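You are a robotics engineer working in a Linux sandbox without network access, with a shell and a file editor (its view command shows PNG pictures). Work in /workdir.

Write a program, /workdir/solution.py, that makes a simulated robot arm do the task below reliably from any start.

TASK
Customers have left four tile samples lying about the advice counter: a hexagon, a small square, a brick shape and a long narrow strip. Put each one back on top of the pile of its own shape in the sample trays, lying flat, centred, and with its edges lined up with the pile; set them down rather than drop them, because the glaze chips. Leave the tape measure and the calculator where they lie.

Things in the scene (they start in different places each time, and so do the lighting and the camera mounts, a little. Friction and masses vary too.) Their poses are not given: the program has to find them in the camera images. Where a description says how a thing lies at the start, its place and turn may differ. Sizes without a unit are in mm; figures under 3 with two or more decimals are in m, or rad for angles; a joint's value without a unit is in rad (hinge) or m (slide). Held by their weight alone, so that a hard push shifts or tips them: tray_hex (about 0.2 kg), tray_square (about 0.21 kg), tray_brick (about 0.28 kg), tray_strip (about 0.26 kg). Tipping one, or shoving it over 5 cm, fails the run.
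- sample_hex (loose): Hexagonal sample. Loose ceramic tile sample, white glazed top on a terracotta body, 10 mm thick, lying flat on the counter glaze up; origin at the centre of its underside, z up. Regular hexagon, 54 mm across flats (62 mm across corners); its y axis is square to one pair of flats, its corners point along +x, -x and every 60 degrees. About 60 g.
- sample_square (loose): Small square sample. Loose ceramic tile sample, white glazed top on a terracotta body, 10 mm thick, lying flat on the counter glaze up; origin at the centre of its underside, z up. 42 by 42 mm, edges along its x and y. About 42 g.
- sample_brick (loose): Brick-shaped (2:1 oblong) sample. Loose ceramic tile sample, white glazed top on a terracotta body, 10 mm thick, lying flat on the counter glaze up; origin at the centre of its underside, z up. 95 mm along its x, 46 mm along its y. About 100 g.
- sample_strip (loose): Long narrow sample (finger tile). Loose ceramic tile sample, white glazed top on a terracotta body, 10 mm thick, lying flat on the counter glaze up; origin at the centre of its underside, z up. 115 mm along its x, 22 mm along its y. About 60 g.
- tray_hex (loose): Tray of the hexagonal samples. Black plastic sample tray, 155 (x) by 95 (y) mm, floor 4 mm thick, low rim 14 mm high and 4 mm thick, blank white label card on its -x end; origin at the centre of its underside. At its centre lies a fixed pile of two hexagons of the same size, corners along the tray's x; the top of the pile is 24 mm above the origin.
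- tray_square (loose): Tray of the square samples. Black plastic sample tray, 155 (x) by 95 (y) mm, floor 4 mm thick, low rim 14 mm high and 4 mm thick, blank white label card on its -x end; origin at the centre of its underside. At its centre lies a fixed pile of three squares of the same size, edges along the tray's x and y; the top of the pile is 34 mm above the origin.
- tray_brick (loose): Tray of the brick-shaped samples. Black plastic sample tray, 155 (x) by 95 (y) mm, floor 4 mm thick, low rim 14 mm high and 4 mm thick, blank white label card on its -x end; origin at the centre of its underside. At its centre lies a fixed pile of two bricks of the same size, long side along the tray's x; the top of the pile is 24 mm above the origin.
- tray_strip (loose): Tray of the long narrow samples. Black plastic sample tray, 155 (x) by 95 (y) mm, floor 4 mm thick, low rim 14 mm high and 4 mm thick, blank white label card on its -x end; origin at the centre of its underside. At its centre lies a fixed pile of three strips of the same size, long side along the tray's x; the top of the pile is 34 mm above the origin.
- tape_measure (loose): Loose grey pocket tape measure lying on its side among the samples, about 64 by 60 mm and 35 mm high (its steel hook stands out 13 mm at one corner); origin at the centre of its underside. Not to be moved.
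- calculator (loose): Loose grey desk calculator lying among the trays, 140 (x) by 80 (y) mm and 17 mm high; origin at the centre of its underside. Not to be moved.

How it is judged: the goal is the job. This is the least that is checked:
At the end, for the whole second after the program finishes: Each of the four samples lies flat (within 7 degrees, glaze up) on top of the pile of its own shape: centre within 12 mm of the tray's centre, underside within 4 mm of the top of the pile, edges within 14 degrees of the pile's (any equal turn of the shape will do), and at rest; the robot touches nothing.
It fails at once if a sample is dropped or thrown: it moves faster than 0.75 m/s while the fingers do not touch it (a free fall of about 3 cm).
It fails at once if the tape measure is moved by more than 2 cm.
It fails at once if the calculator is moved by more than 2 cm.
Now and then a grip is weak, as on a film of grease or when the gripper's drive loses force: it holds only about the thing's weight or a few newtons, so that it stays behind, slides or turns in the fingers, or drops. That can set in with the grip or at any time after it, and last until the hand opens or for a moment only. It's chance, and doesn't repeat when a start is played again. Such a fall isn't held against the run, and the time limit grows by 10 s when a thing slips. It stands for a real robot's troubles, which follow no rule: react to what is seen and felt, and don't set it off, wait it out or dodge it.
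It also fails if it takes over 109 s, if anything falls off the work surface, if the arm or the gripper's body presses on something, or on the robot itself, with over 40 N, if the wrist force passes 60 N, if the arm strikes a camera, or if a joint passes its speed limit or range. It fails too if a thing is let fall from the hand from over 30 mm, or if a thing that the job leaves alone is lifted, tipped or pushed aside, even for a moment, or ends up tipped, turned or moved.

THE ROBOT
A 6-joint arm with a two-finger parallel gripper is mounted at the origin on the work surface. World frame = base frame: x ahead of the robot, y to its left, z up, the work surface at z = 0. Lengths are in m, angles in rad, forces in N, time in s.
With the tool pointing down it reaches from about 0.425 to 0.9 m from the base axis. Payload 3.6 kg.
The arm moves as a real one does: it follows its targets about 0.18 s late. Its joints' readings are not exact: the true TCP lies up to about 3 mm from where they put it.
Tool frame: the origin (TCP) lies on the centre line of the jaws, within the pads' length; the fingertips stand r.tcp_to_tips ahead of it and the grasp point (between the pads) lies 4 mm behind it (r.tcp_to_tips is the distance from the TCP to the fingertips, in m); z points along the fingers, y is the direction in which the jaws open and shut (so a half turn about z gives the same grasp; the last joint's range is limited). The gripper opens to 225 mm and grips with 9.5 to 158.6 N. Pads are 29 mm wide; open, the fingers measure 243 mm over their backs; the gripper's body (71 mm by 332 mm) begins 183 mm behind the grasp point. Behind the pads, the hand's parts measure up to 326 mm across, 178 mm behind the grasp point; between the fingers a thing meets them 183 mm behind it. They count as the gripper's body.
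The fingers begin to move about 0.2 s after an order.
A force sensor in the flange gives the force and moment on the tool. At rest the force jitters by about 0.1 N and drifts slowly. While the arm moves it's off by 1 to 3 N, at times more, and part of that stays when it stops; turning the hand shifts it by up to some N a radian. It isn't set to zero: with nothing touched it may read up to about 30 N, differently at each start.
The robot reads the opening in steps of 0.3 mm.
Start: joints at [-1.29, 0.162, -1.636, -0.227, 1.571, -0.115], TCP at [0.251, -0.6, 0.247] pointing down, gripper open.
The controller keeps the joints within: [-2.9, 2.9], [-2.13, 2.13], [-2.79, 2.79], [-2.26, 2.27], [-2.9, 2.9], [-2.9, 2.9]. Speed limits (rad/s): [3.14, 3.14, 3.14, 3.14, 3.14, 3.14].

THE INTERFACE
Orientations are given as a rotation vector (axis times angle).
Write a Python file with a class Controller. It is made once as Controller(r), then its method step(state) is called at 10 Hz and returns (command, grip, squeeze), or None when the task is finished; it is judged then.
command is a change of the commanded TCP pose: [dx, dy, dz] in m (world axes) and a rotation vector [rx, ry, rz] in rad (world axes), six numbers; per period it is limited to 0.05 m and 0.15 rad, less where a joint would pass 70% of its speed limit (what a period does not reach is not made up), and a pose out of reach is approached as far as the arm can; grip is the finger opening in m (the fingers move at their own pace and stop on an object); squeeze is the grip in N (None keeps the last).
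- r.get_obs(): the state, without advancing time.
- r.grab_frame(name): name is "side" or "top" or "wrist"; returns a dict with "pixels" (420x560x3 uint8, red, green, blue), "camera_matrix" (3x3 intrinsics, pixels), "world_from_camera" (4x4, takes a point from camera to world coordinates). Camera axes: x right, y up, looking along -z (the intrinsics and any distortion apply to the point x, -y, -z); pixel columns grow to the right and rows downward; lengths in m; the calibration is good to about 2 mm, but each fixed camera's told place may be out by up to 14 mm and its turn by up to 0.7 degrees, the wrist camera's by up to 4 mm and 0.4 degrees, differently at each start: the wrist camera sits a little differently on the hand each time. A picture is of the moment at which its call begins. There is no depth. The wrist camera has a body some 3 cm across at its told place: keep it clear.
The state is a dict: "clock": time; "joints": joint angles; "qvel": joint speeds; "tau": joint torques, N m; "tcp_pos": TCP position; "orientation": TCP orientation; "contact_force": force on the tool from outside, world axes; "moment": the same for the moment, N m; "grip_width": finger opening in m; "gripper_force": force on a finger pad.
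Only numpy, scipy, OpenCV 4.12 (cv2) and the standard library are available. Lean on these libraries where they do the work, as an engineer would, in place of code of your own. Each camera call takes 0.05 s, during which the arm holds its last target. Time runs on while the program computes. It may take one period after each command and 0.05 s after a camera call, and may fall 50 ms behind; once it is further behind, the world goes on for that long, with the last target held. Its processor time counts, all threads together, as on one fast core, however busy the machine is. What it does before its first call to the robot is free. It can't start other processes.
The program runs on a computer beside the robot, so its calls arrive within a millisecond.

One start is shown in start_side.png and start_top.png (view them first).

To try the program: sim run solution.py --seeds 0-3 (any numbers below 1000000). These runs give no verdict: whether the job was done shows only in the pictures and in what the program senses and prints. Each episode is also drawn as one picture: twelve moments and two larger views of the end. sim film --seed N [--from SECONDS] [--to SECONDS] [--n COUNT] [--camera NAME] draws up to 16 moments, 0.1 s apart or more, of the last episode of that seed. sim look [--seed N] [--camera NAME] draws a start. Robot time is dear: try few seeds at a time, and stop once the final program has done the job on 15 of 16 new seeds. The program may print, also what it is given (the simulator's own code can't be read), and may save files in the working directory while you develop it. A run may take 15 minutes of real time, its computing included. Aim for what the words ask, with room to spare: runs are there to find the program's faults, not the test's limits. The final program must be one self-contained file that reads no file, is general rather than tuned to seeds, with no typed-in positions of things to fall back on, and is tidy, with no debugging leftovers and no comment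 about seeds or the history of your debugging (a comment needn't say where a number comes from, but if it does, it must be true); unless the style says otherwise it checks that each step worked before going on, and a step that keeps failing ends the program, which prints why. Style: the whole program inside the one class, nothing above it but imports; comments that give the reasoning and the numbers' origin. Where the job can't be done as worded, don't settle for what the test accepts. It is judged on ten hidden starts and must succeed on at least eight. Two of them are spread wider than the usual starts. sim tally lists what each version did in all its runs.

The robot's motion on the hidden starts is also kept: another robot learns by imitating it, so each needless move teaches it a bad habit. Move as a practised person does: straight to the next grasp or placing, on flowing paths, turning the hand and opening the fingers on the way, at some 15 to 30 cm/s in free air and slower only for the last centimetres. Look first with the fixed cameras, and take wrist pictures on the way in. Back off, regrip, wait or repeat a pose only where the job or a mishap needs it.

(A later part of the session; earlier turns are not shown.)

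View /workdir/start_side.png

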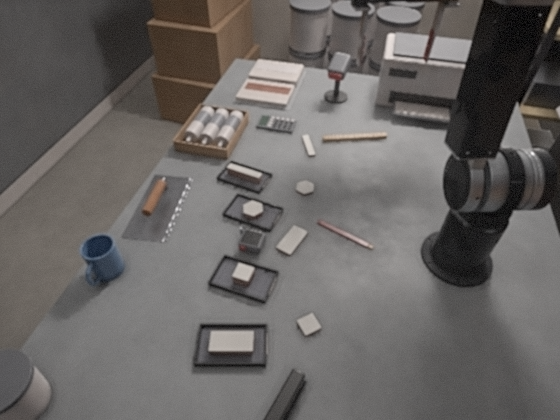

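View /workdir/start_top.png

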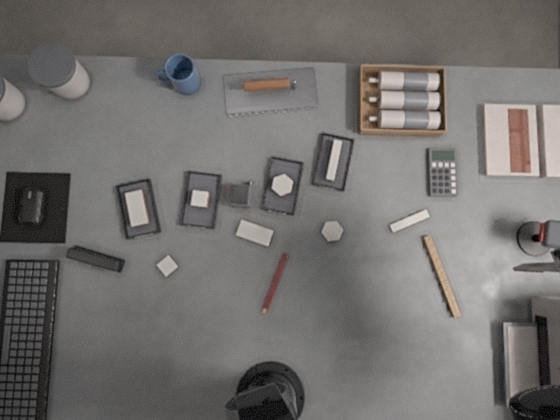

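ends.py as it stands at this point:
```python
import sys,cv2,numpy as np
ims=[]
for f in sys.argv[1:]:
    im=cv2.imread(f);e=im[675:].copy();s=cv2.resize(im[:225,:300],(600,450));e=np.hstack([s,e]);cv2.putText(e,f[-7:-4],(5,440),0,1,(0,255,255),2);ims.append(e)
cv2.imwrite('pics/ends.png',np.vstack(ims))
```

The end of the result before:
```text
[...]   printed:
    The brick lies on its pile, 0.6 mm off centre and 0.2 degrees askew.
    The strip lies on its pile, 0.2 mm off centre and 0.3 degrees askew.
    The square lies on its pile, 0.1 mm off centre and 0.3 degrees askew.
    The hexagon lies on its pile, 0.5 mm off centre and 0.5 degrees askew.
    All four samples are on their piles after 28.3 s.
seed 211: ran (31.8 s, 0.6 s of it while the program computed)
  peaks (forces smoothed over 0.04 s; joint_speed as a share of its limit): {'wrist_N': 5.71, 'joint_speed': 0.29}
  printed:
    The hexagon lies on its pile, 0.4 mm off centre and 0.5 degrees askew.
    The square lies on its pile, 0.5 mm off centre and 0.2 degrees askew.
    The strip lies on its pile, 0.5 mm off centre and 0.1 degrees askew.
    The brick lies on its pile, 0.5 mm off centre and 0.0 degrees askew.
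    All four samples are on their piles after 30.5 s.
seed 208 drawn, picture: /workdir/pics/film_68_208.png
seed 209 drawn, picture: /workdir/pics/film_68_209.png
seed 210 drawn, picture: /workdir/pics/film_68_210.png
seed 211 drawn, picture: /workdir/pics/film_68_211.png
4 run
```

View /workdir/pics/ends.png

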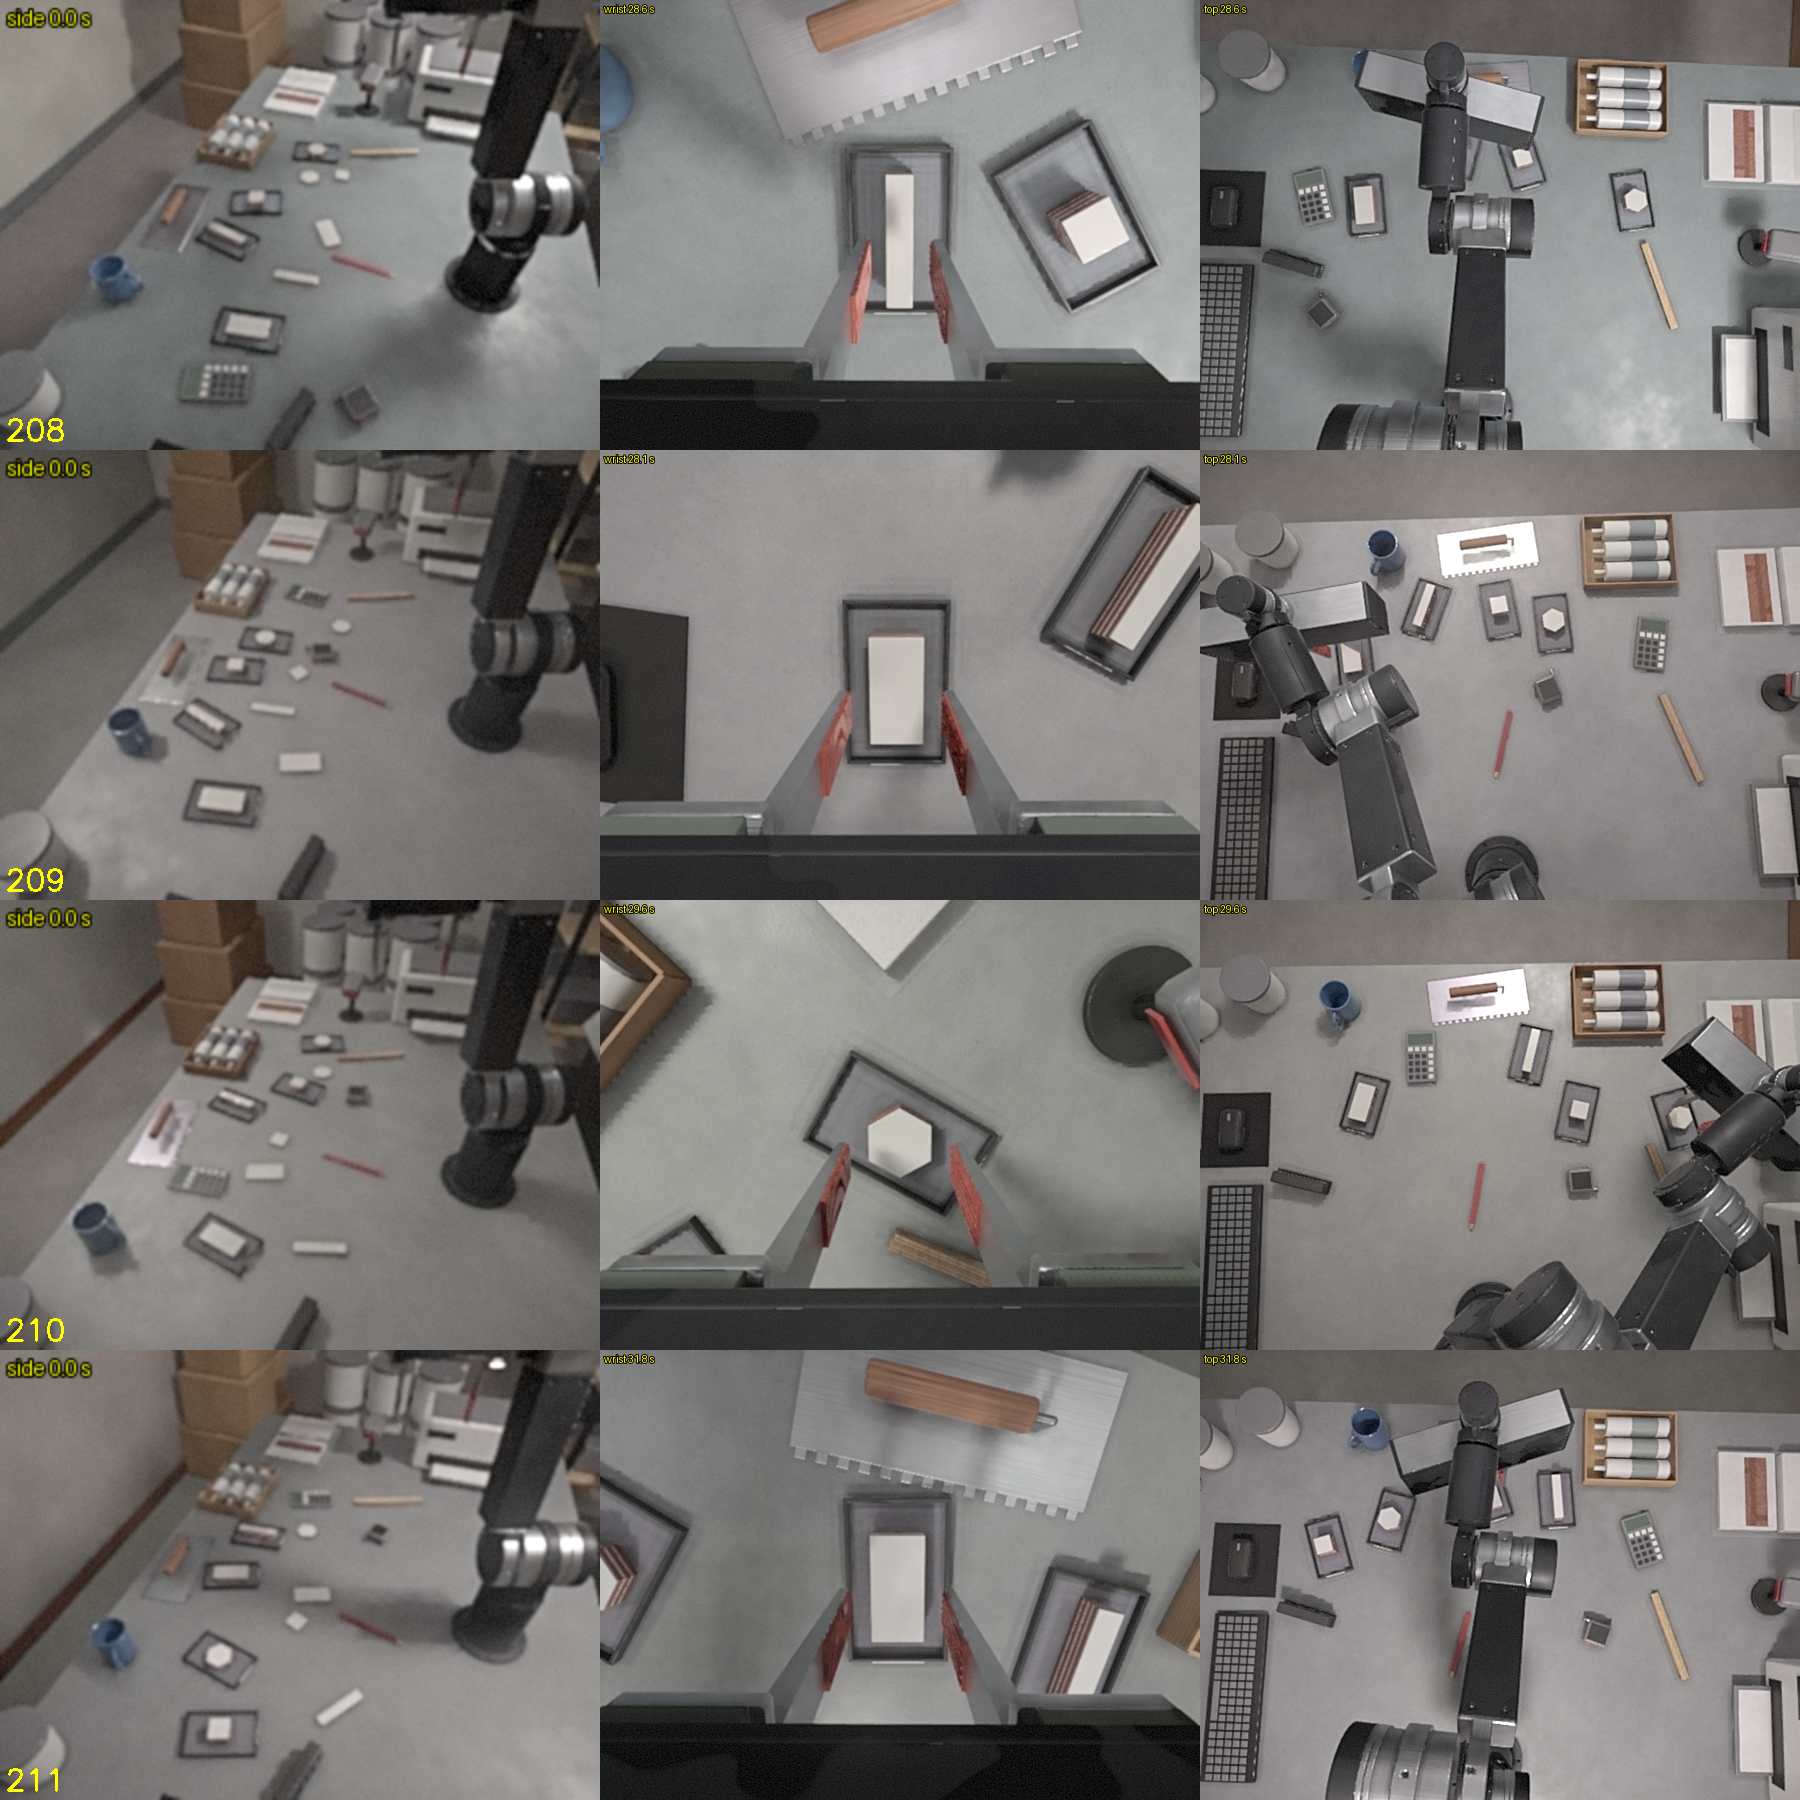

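```bash
cd /workdir && cat > ends.py <<'EOF'
import sys,cv2,numpy as np
ims=[]
for f in sys.argv[1:]:
    im=cv2.imread(f);e=im[675:].copy();a=cv2.cvtColor(im[:225,:300],6);b=cv2.cvtColor(im[450:675,900:1200],6)
    s=cv2.resize(np.dstack([b,b,a]),(600,450),interpolation=cv2.INTER_CUBIC);e=np.hstack([s,e]);cv2.putText(e,f[-7:-4],(5,440),0,1,(0,255,255),2);ims.append(e)
cv2.imwrite('pics/ends.png',np.vstack(ims))
EOF
sim run solution.py --seeds 212-215 2>&1 | tee out.txt | tail -60; python3 ends.py $(grep -o '/workdir/pics/film.*png' out.txt)
```

View /workdir/pics/ends.png

```text
seed 212: ran (28.76 s, 0.66 s of it while the program computed)
  peaks (forces smoothed over 0.04 s; joint_speed as a share of its limit): {'wrist_N': 5.53, 'joint_speed': 0.42}
  printed:
    The square lies on its pile, 0.3 mm off centre and 0.1 degrees askew.
    The brick lies on its pile, 0.4 mm off centre and 0.0 degrees askew.
    The hexagon lies on its pile, 0.5 mm off centre and 0.3 degrees askew.
    The strip lies on its pile, 0.8 mm off centre and 0.0 degrees askew.
    All four samples are on their piles after 27.5 s.
seed 213: ran (29.44 s, 0.69 s of it while the program computed)
  peaks (forces smoothed over 0.04 s; joint_speed as a share of its limit): {'wrist_N': 5.51, 'joint_speed': 0.44}
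  printed:
    The strip lies on its pile, 0.5 mm off centre and 0.0 degrees askew.
    The brick lies on its pile, 0.3 mm off centre and 0.4 degrees askew.
    The square lies on its pile, 0.3 mm off centre and 0.0 degrees askew.
    The hexagon lies on its pile, 0.3 mm off centre and 0.2 degrees askew.
    All four samples are on their piles after 28.1 s.
seed 214: ran (30.48 s, 0.58 s of it while the program computed)
  peaks (forces smoothed over 0.04 s; joint_speed as a share of its limit): {'wrist_N': 5.57, 'joint_speed': 0.51}
  printed:
    The square lies on its pile, 0.5 mm off centre and 0.2 degrees askew.
    The strip lies on its pile, 0.7 mm off centre and 0.3 degrees askew.
    The brick lies on its pile, 0.2 mm off centre and 0.0 degrees askew.
    The hexagon lies on its pile, 0.4 mm off centre and 0.2 degrees askew.
    All four samples are on their piles after 29.2 s.
seed 215: ran (30.1 s, 0.6 s of it while the program computed)
  peaks (forces smoothed over 0.04 s; joint_speed as a share of its limit): {'wrist_N': 5.62, 'joint_speed': 0.45}
  printed:
    The strip lies on its pile, 0.6 mm off centre and 0.0 degrees askew.
    The hexagon lies on its pile, 0.3 mm off centre and 0.3 degrees askew.
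    The brick lies on its pile, 0.8 mm off centre and 0.2 degrees askew.
    The square lies on its pile, 0.4 mm off centre and 0.2 degrees askew.
    All four samples are on their piles after 28.8 s.
seed 212 drawn, picture: /workdir/pics/film_72_212.png
seed 213 drawn, picture: /workdir/pics/film_72_213.png
seed 214 drawn, picture: /workdir/pics/film_72_214.png
seed 215 drawn, picture: /workdir/pics/film_72_215.png
4 run
```

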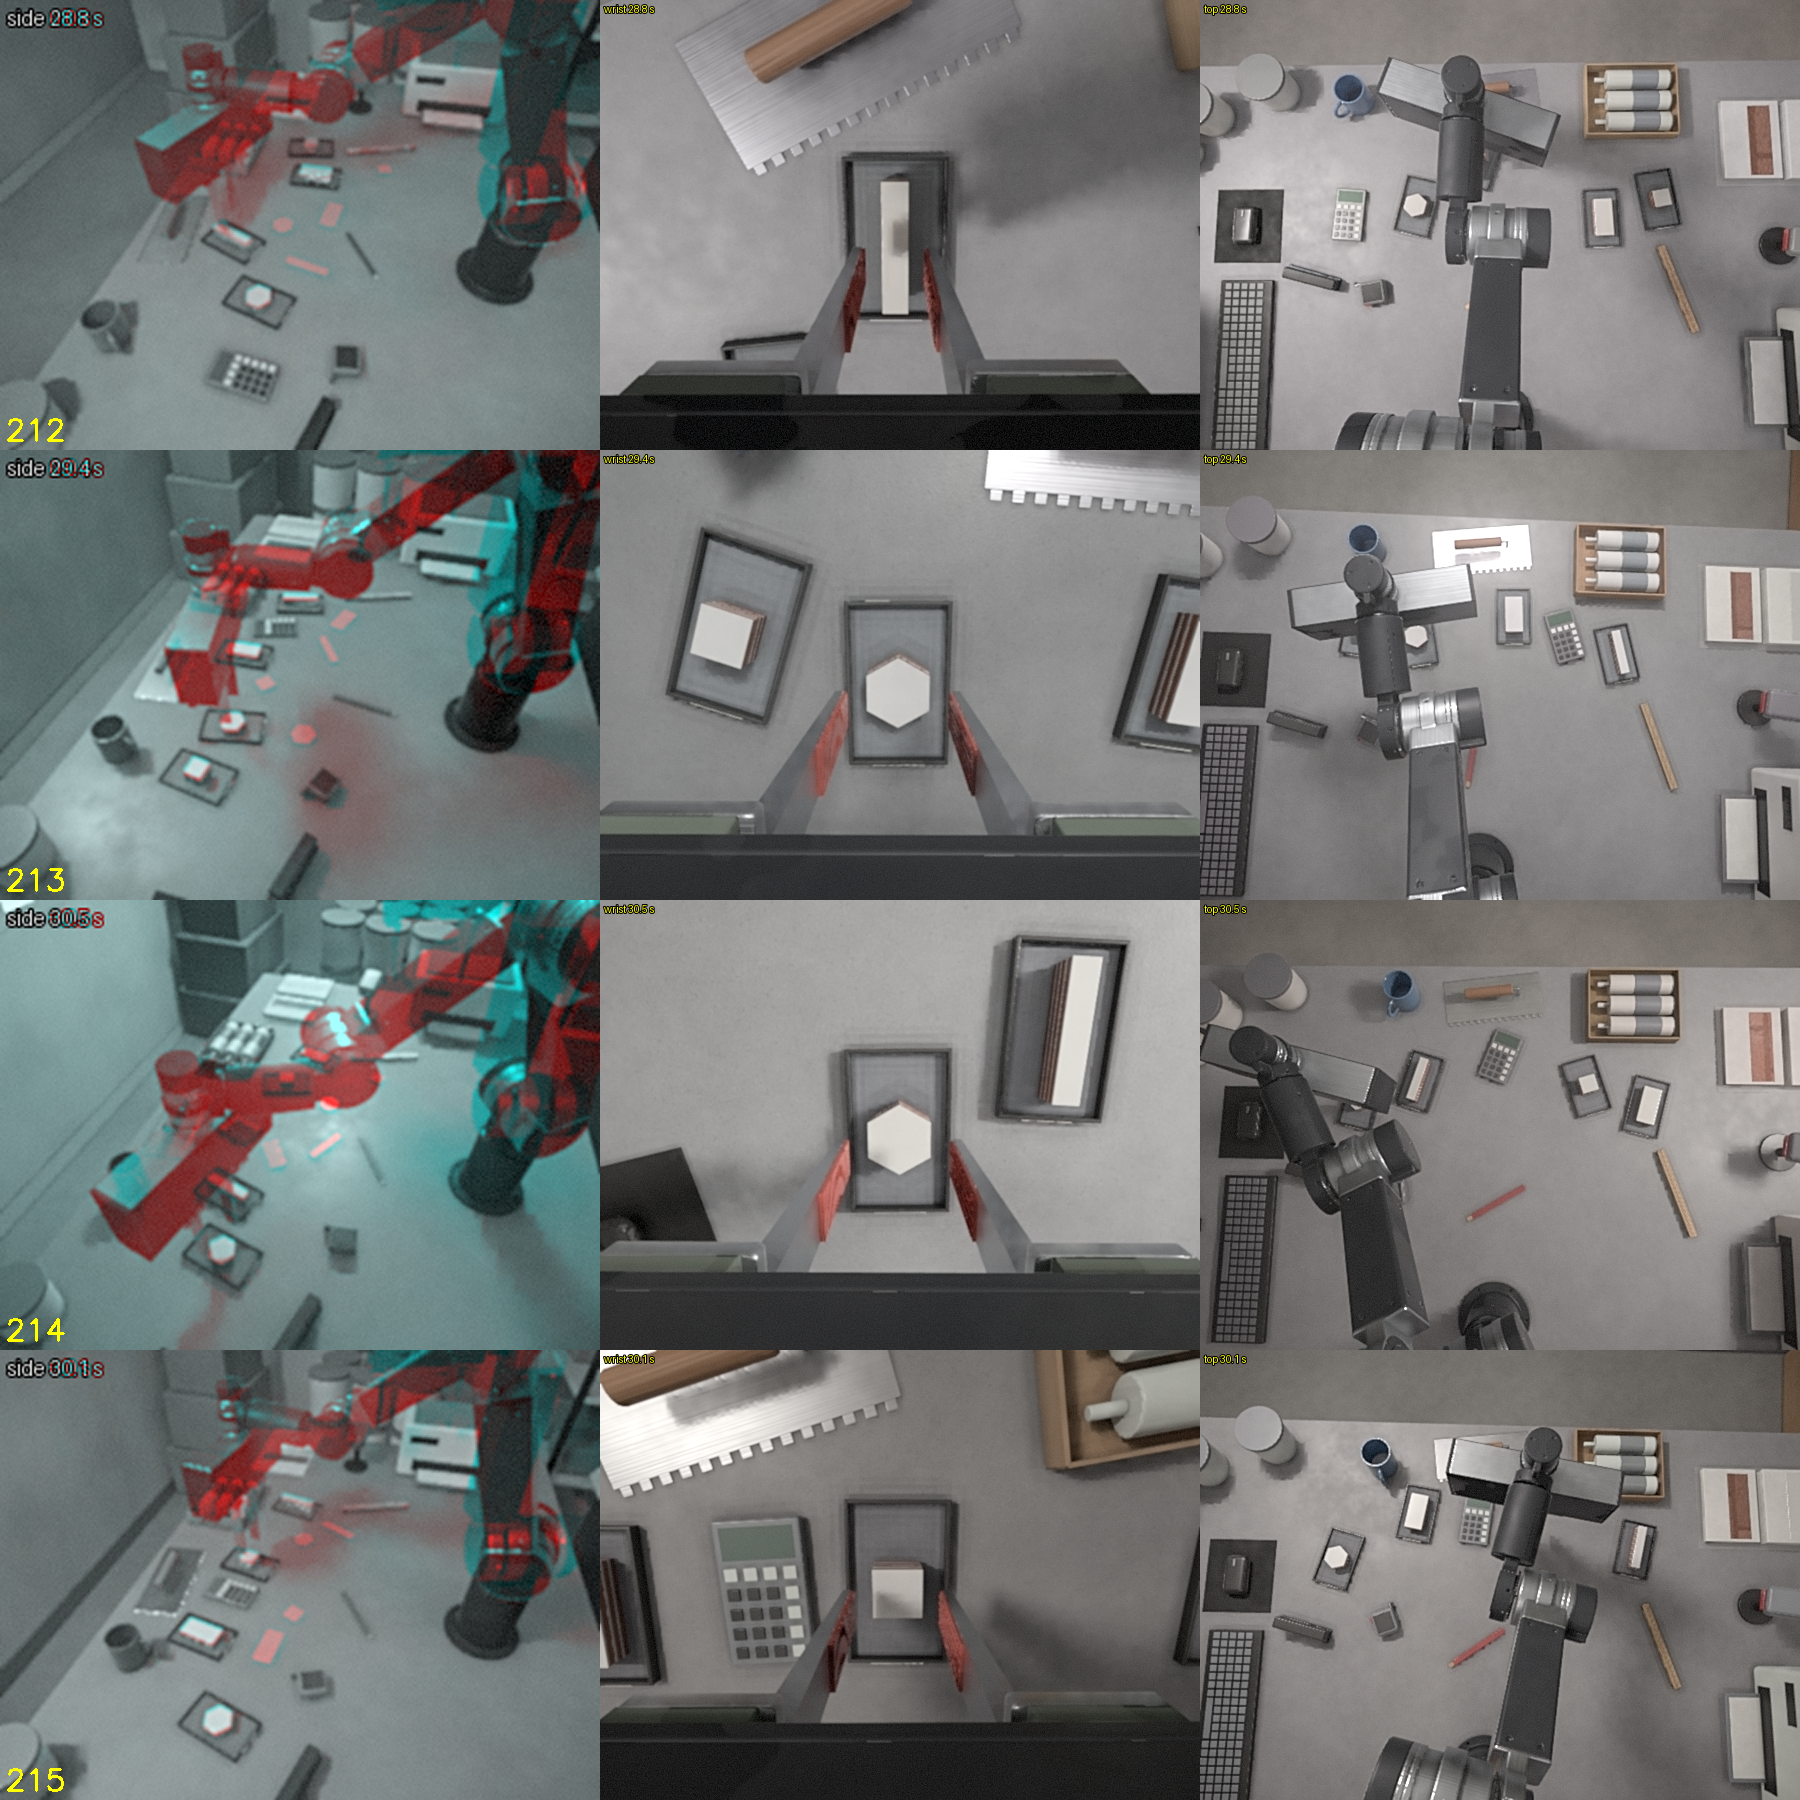

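```bash
cd /workdir && sim run solution.py --seeds 216-219 2>&1 | tee out.txt | tail -60; python3 ends.py $(grep -o '/workdir/pics/film.*png' out.txt)
```

View /workdir/pics/ends.png

```text
seed 216: ran (32.14 s, 0.69 s of it while the program computed)
  peaks (forces smoothed over 0.04 s; joint_speed as a share of its limit): {'wrist_N': 5.42, 'joint_speed': 0.46}
  printed:
    The hexagon lies on its pile, 0.2 mm off centre and 0.1 degrees askew.
    The square lies on its pile, 0.4 mm off centre and 0.2 degrees askew.
    The brick lies on its pile, 0.4 mm off centre and 0.4 degrees askew.
    The strip lies on its pile, 0.3 mm off centre and 0.0 degrees askew.
    All four samples are on their piles after 30.8 s.
seed 217: ran (33.37 s, 0.72 s of it while the program computed)
  peaks (forces smoothed over 0.04 s; joint_speed as a share of its limit): {'wrist_N': 6.02, 'joint_speed': 0.4}
  printed:
    The strip lies on its pile, 0.5 mm off centre and 0.2 degrees askew.
    The square lies on its pile, 0.3 mm off centre and 0.1 degrees askew.
    The hexagon lies on its pile, 0.1 mm off centre and 0.1 degrees askew.
    The brick lies on its pile, 0.7 mm off centre and 0.0 degrees askew.
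    All four samples are on their piles after 32.1 s.
seed 218: ran (29.13 s, 0.58 s of it while the program computed)
  peaks (forces smoothed over 0.04 s; joint_speed as a share of its limit): {'wrist_N': 5.64, 'joint_speed': 0.32}
  printed:
    The brick lies on its pile, 1.0 mm off centre and 0.1 degrees askew.
    The strip lies on its pile, 0.4 mm off centre and 0.1 degrees askew.
    The hexagon lies on its pile, 0.5 mm off centre and 0.2 degrees askew.
    The square lies on its pile, 0.1 mm off centre and 0.1 degrees askew.
    All four samples are on their piles after 27.8 s.
seed 219: ran (31.22 s, 0.72 s of it while the program computed)
  peaks (forces smoothed over 0.04 s; joint_speed as a share of its limit): {'wrist_N': 5.49, 'joint_speed': 0.38}
  printed:
    The square lies on its pile, 0.8 mm off centre and 0.1 degrees askew.
    The strip lies on its pile, 0.3 mm off centre and 0.1 degrees askew.
    The brick lies on its pile, 0.3 mm off centre and 0.0 degrees askew.
    The hexagon lies on its pile, 0.5 mm off centre and 0.2 degrees askew.
    All four samples are on their piles after 29.9 s.
seed 216 drawn, picture: /workdir/pics/film_76_216.png
seed 217 drawn, picture: /workdir/pics/film_76_217.png
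seed 218 drawn, picture: /workdir/pics/film_76_218.png
seed 219 drawn, picture: /workdir/pics/film_76_219.png
4 run
```

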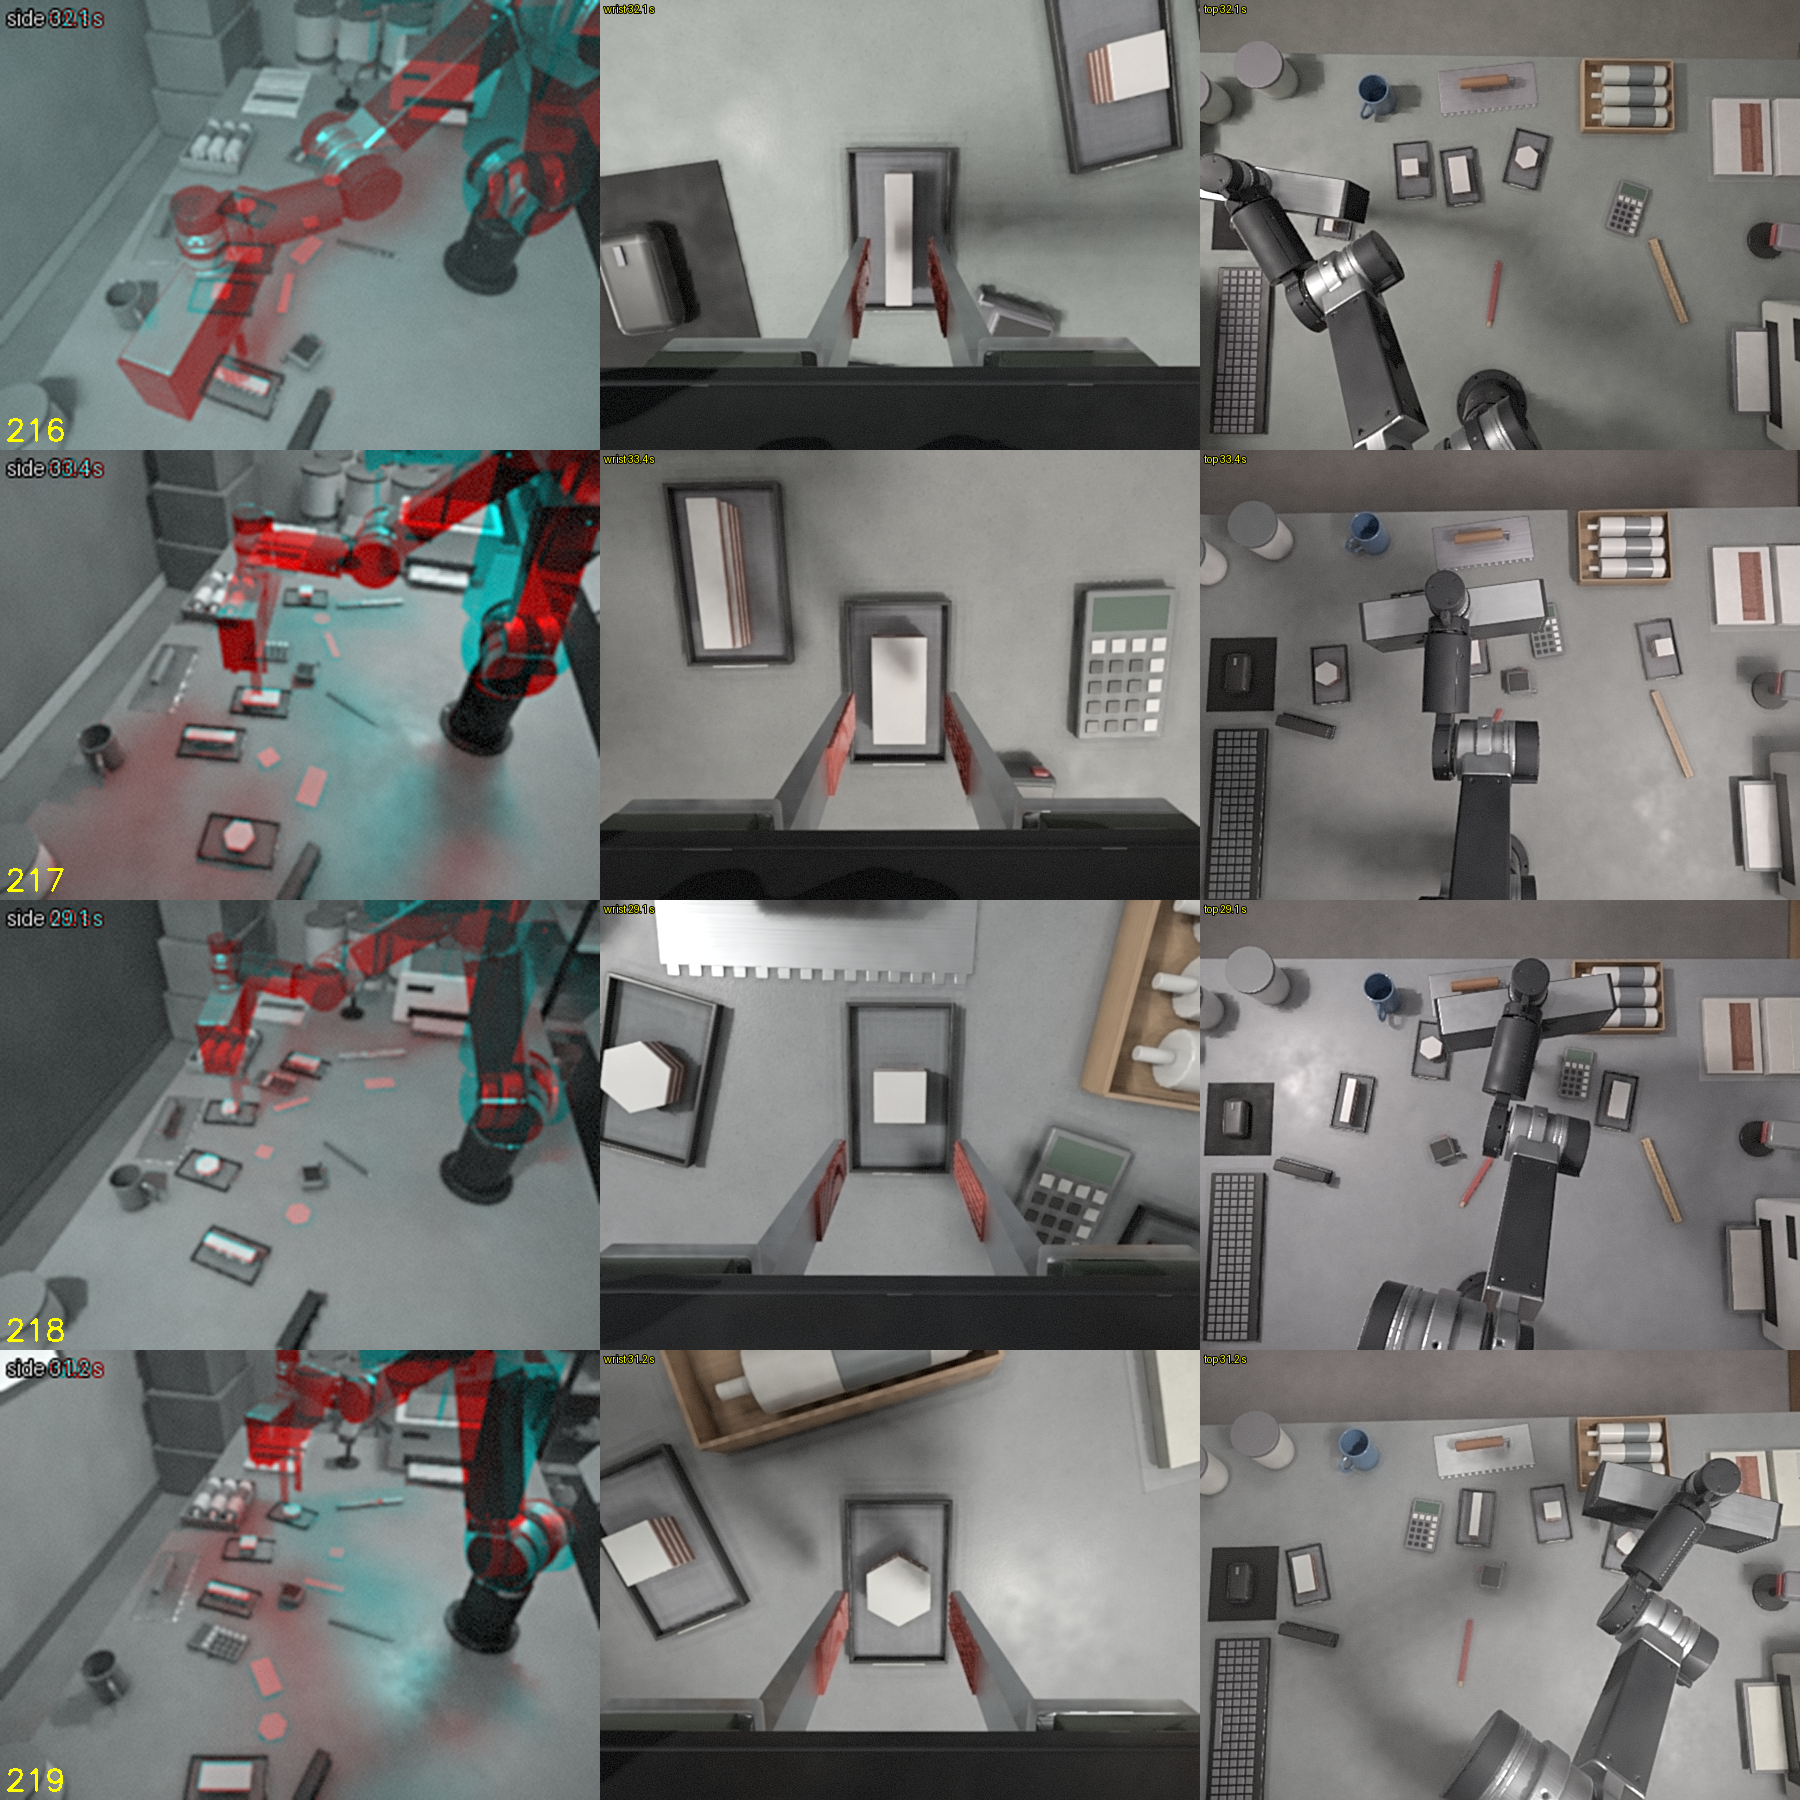

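```bash
cd /workdir && sim run solution.py --seeds 220-223 2>&1 | tee out.txt | tail -60; python3 ends.py $(grep -o '/workdir/pics/film.*png' out.txt)
```

View /workdir/pics/ends.png

```text
seed 220: ran (29.69 s, 0.74 s of it while the program computed)
  peaks (forces smoothed over 0.04 s; joint_speed as a share of its limit): {'wrist_N': 6.1, 'joint_speed': 0.32}
  printed:
    The square lies on its pile, 0.2 mm off centre and 0.3 degrees askew.
    The hexagon lies on its pile, 1.0 mm off centre and 0.9 degrees askew.
    The strip lies on its pile, 0.2 mm off centre and 0.2 degrees askew.
    The brick lies on its pile, 0.4 mm off centre and 0.0 degrees askew.
    All four samples are on their piles after 28.4 s.
seed 221: ran (30.86 s, 0.71 s of it while the program computed)
  peaks (forces smoothed over 0.04 s; joint_speed as a share of its limit): {'wrist_N': 6.22, 'joint_speed': 0.31}
  printed:
    The strip lies on its pile, 0.2 mm off centre and 0.0 degrees askew.
    The square lies on its pile, 1.2 mm off centre and 0.4 degrees askew.
    The brick lies on its pile, 0.6 mm off centre and 0.0 degrees askew.
    The hexagon lies on its pile, 0.5 mm off centre and 0.3 degrees askew.
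    All four samples are on their piles after 29.6 s.
seed 222: ran (31.1 s, 0.75 s of it while the program computed)
  peaks (forces smoothed over 0.04 s; joint_speed as a share of its limit): {'wrist_N': 5.12, 'joint_speed': 0.28}
  printed:
    The strip lies on its pile, 0.4 mm off centre and 0.0 degrees askew.
    The brick lies on its pile, 0.4 mm off centre and 0.0 degrees askew.
    The hexagon lies on its pile, 0.9 mm off centre and 0.0 degrees askew.
    The square lies on its pile, 0.6 mm off centre and 0.6 degrees askew.
    All four samples are on their piles after 29.8 s.
seed 223: ran (28.71 s, 0.71 s of it while the program computed)
  peaks (forces smoothed over 0.04 s; joint_speed as a share of its limit): {'wrist_N': 6.14, 'joint_speed': 0.44}
  printed:
    The brick lies on its pile, 0.6 mm off centre and 0.1 degrees askew.
    The strip lies on its pile, 0.3 mm off centre and 0.0 degrees askew.
    The hexagon lies on its pile, 0.6 mm off centre and 0.4 degrees askew.
    The square lies on its pile, 0.5 mm off centre and 0.0 degrees askew.
    All four samples are on their piles after 27.4 s.
seed 220 drawn, picture: /workdir/pics/film_80_220.png
seed 221 drawn, picture: /workdir/pics/film_80_221.png
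seed 222 drawn, picture: /workdir/pics/film_80_222.png
seed 223 drawn, picture: /workdir/pics/film_80_223.png
4 run
```

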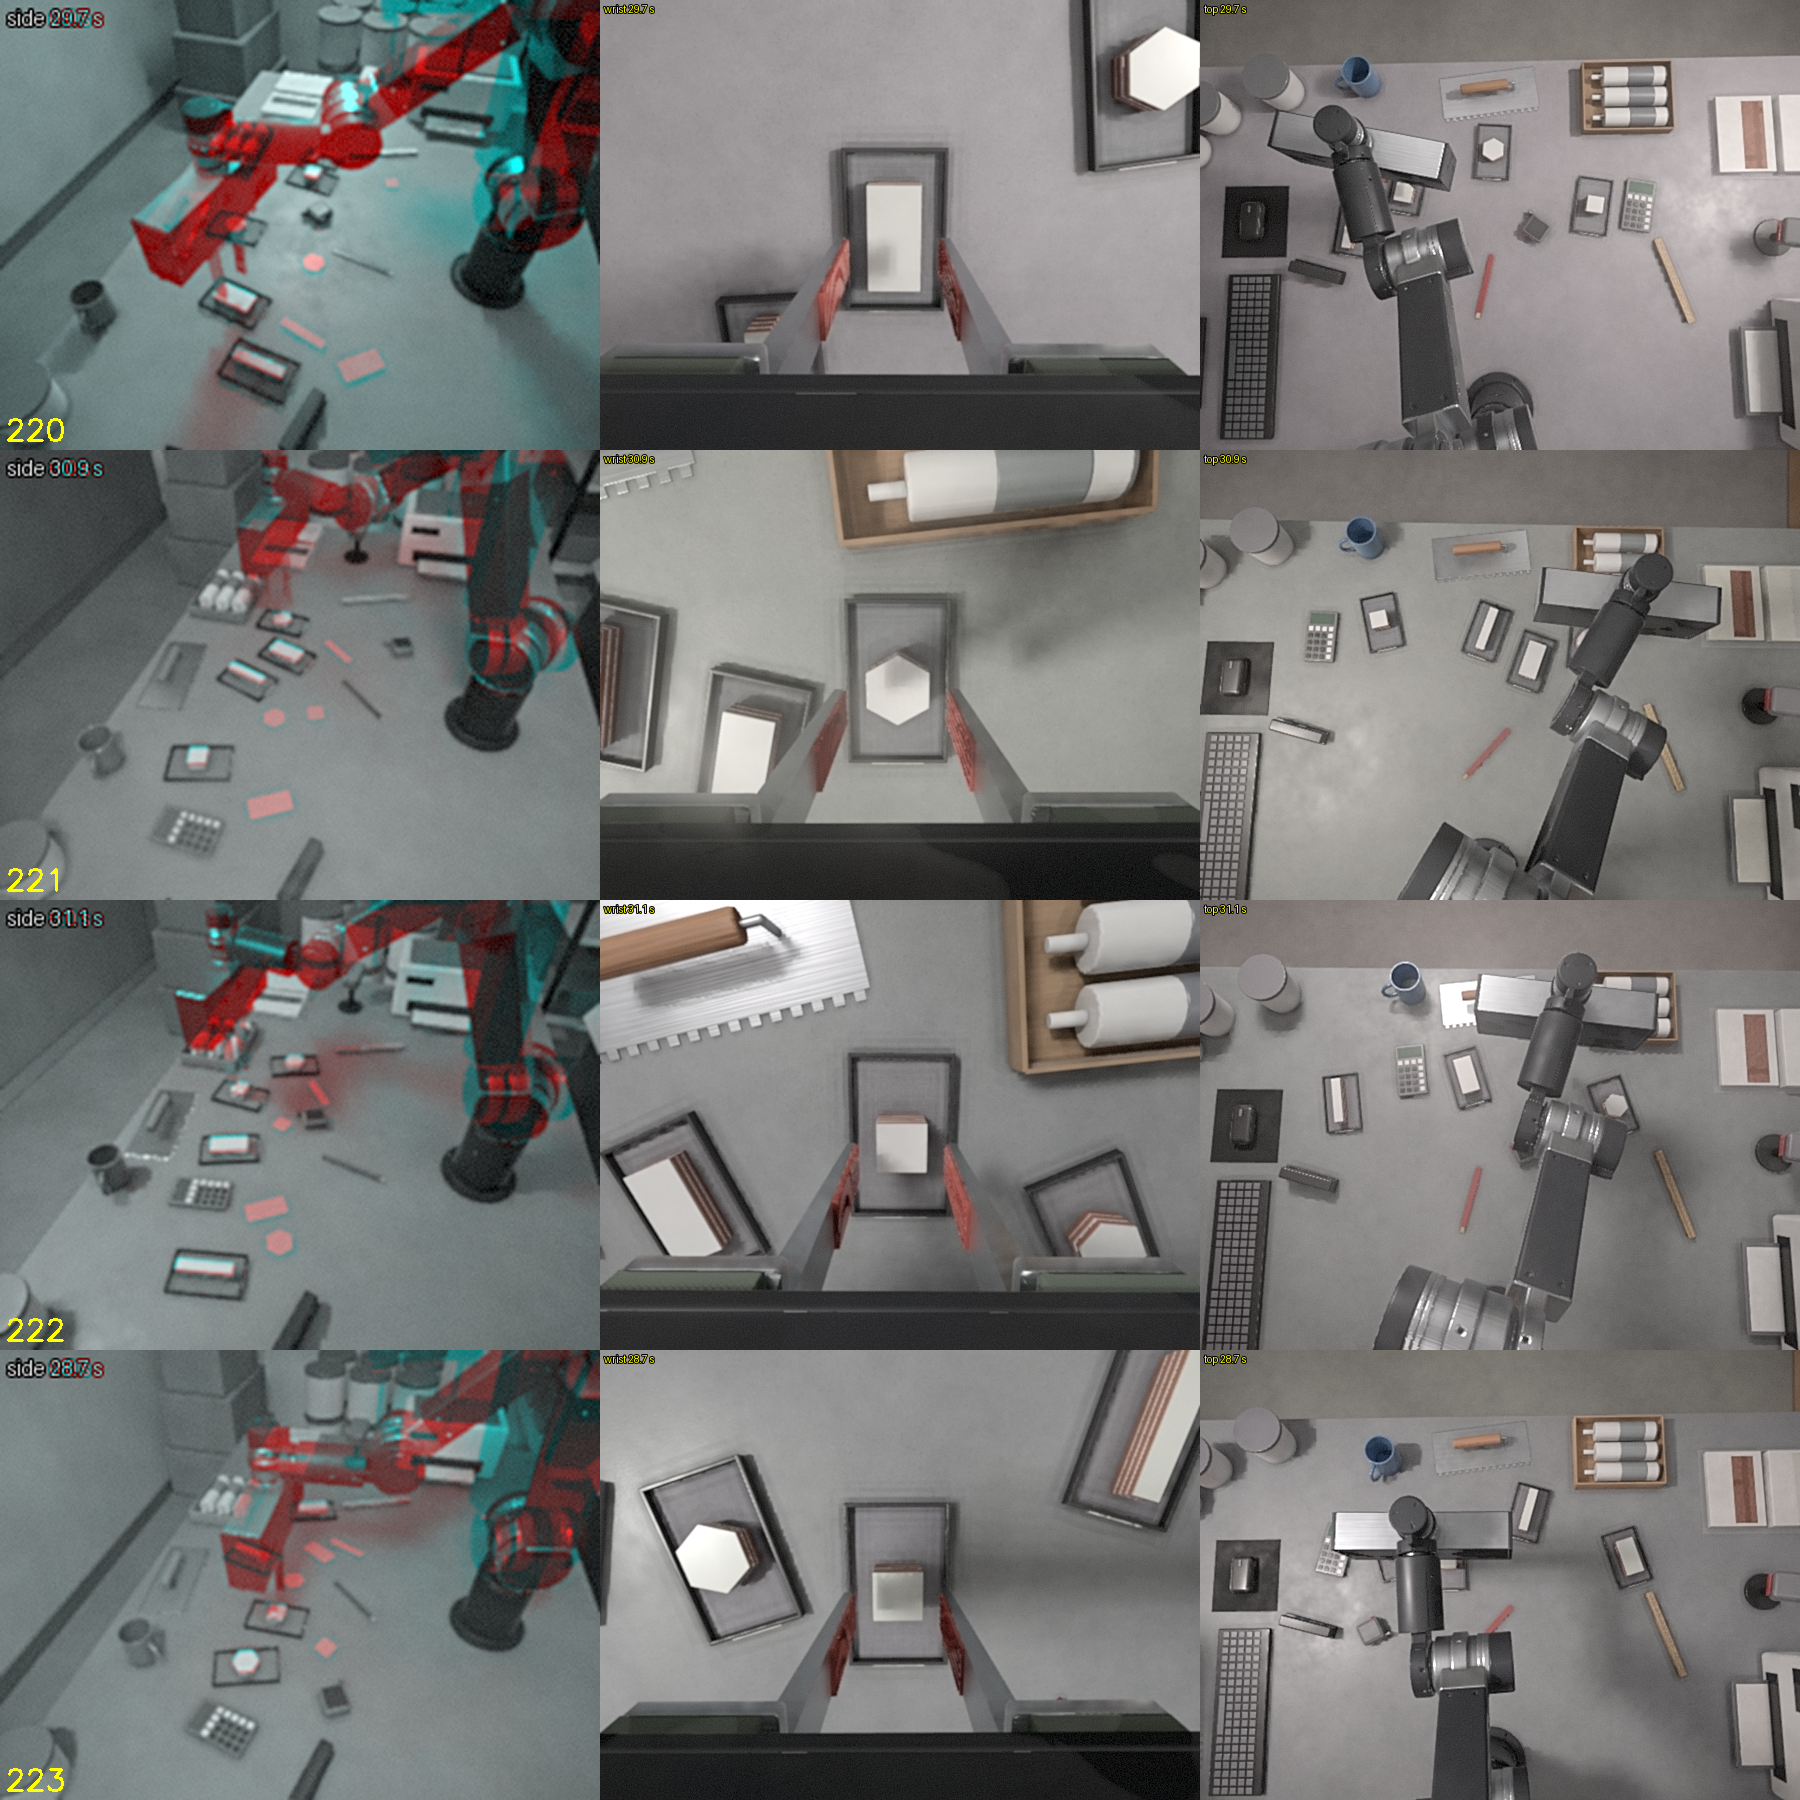

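```bash
cd /workdir && md5sum solution.py; sim tally | tail -40; grep -n -i -E "seed|debug|open\(" solution.py
```

```text
e8b41f0ece65adc6065d34460ed7b3fe  solution.py
versions 1-6: 26 runs
version 7, dbg.py: 3 runs, on seeds 5-7; peak wrist force 7 N, highest fall 24 mm, largest shift of a thing to be left alone 0 mm
version 8, dbg.py: 4 runs, on seeds 7-10; peak wrist force 6 N, highest fall 8 mm, largest shift of a thing to be left alone 0 mm
version 9, dbg.py: 6 runs, on seeds 20-25; peak wrist force 62 N, highest fall 18 mm, largest shift of a thing to be left alone 0 mm
version 10, dbg.py: 1 runs, on seeds 20; peak wrist force 6 N, highest fall 0 mm, largest shift of a thing to be left alone 0 mm
version 11, dbg.py: 6 runs, on seeds 20,26-30; peak wrist force 8 N, highest fall 0 mm, largest shift of a thing to be left alone 0 mm
version 12, dbg.py: 6 runs, on seeds 26,28-32; peak wrist force 6 N, highest fall 0 mm, largest shift of a thing to be left alone 0 mm
version 13, dbg.py: 2 runs, on seeds 8-9; peak wrist force 6 N, highest fall 6 mm, largest shift of a thing to be left alone 0 mm
version 14, solution.py: 4 runs, on seeds 200-203; peak wrist force 6 N, highest fall 2 mm, largest shift of a thing to be left alone 0 mm
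version 15, dbg.py: 1 runs, on seeds 201; peak wrist force 6 N, highest fall 0 mm, largest shift of a thing to be left alone 0 mm
version 16, solution.py: 4 runs, on seeds 204-207; peak wrist force 7 N, highest fall 0 mm, largest shift of a thing to be left alone 0 mm
version 17, dbg.py: 1 runs, on seeds 206; peak wrist force 6 N, highest fall 0 mm, largest shift of a thing to be left alone 0 mm
version 18, solution.py as it stands: 16 runs, on seeds 208-223; peak wrist force 6 N, highest fall 0 mm, largest shift of a thing to be left alone 0 mm
```

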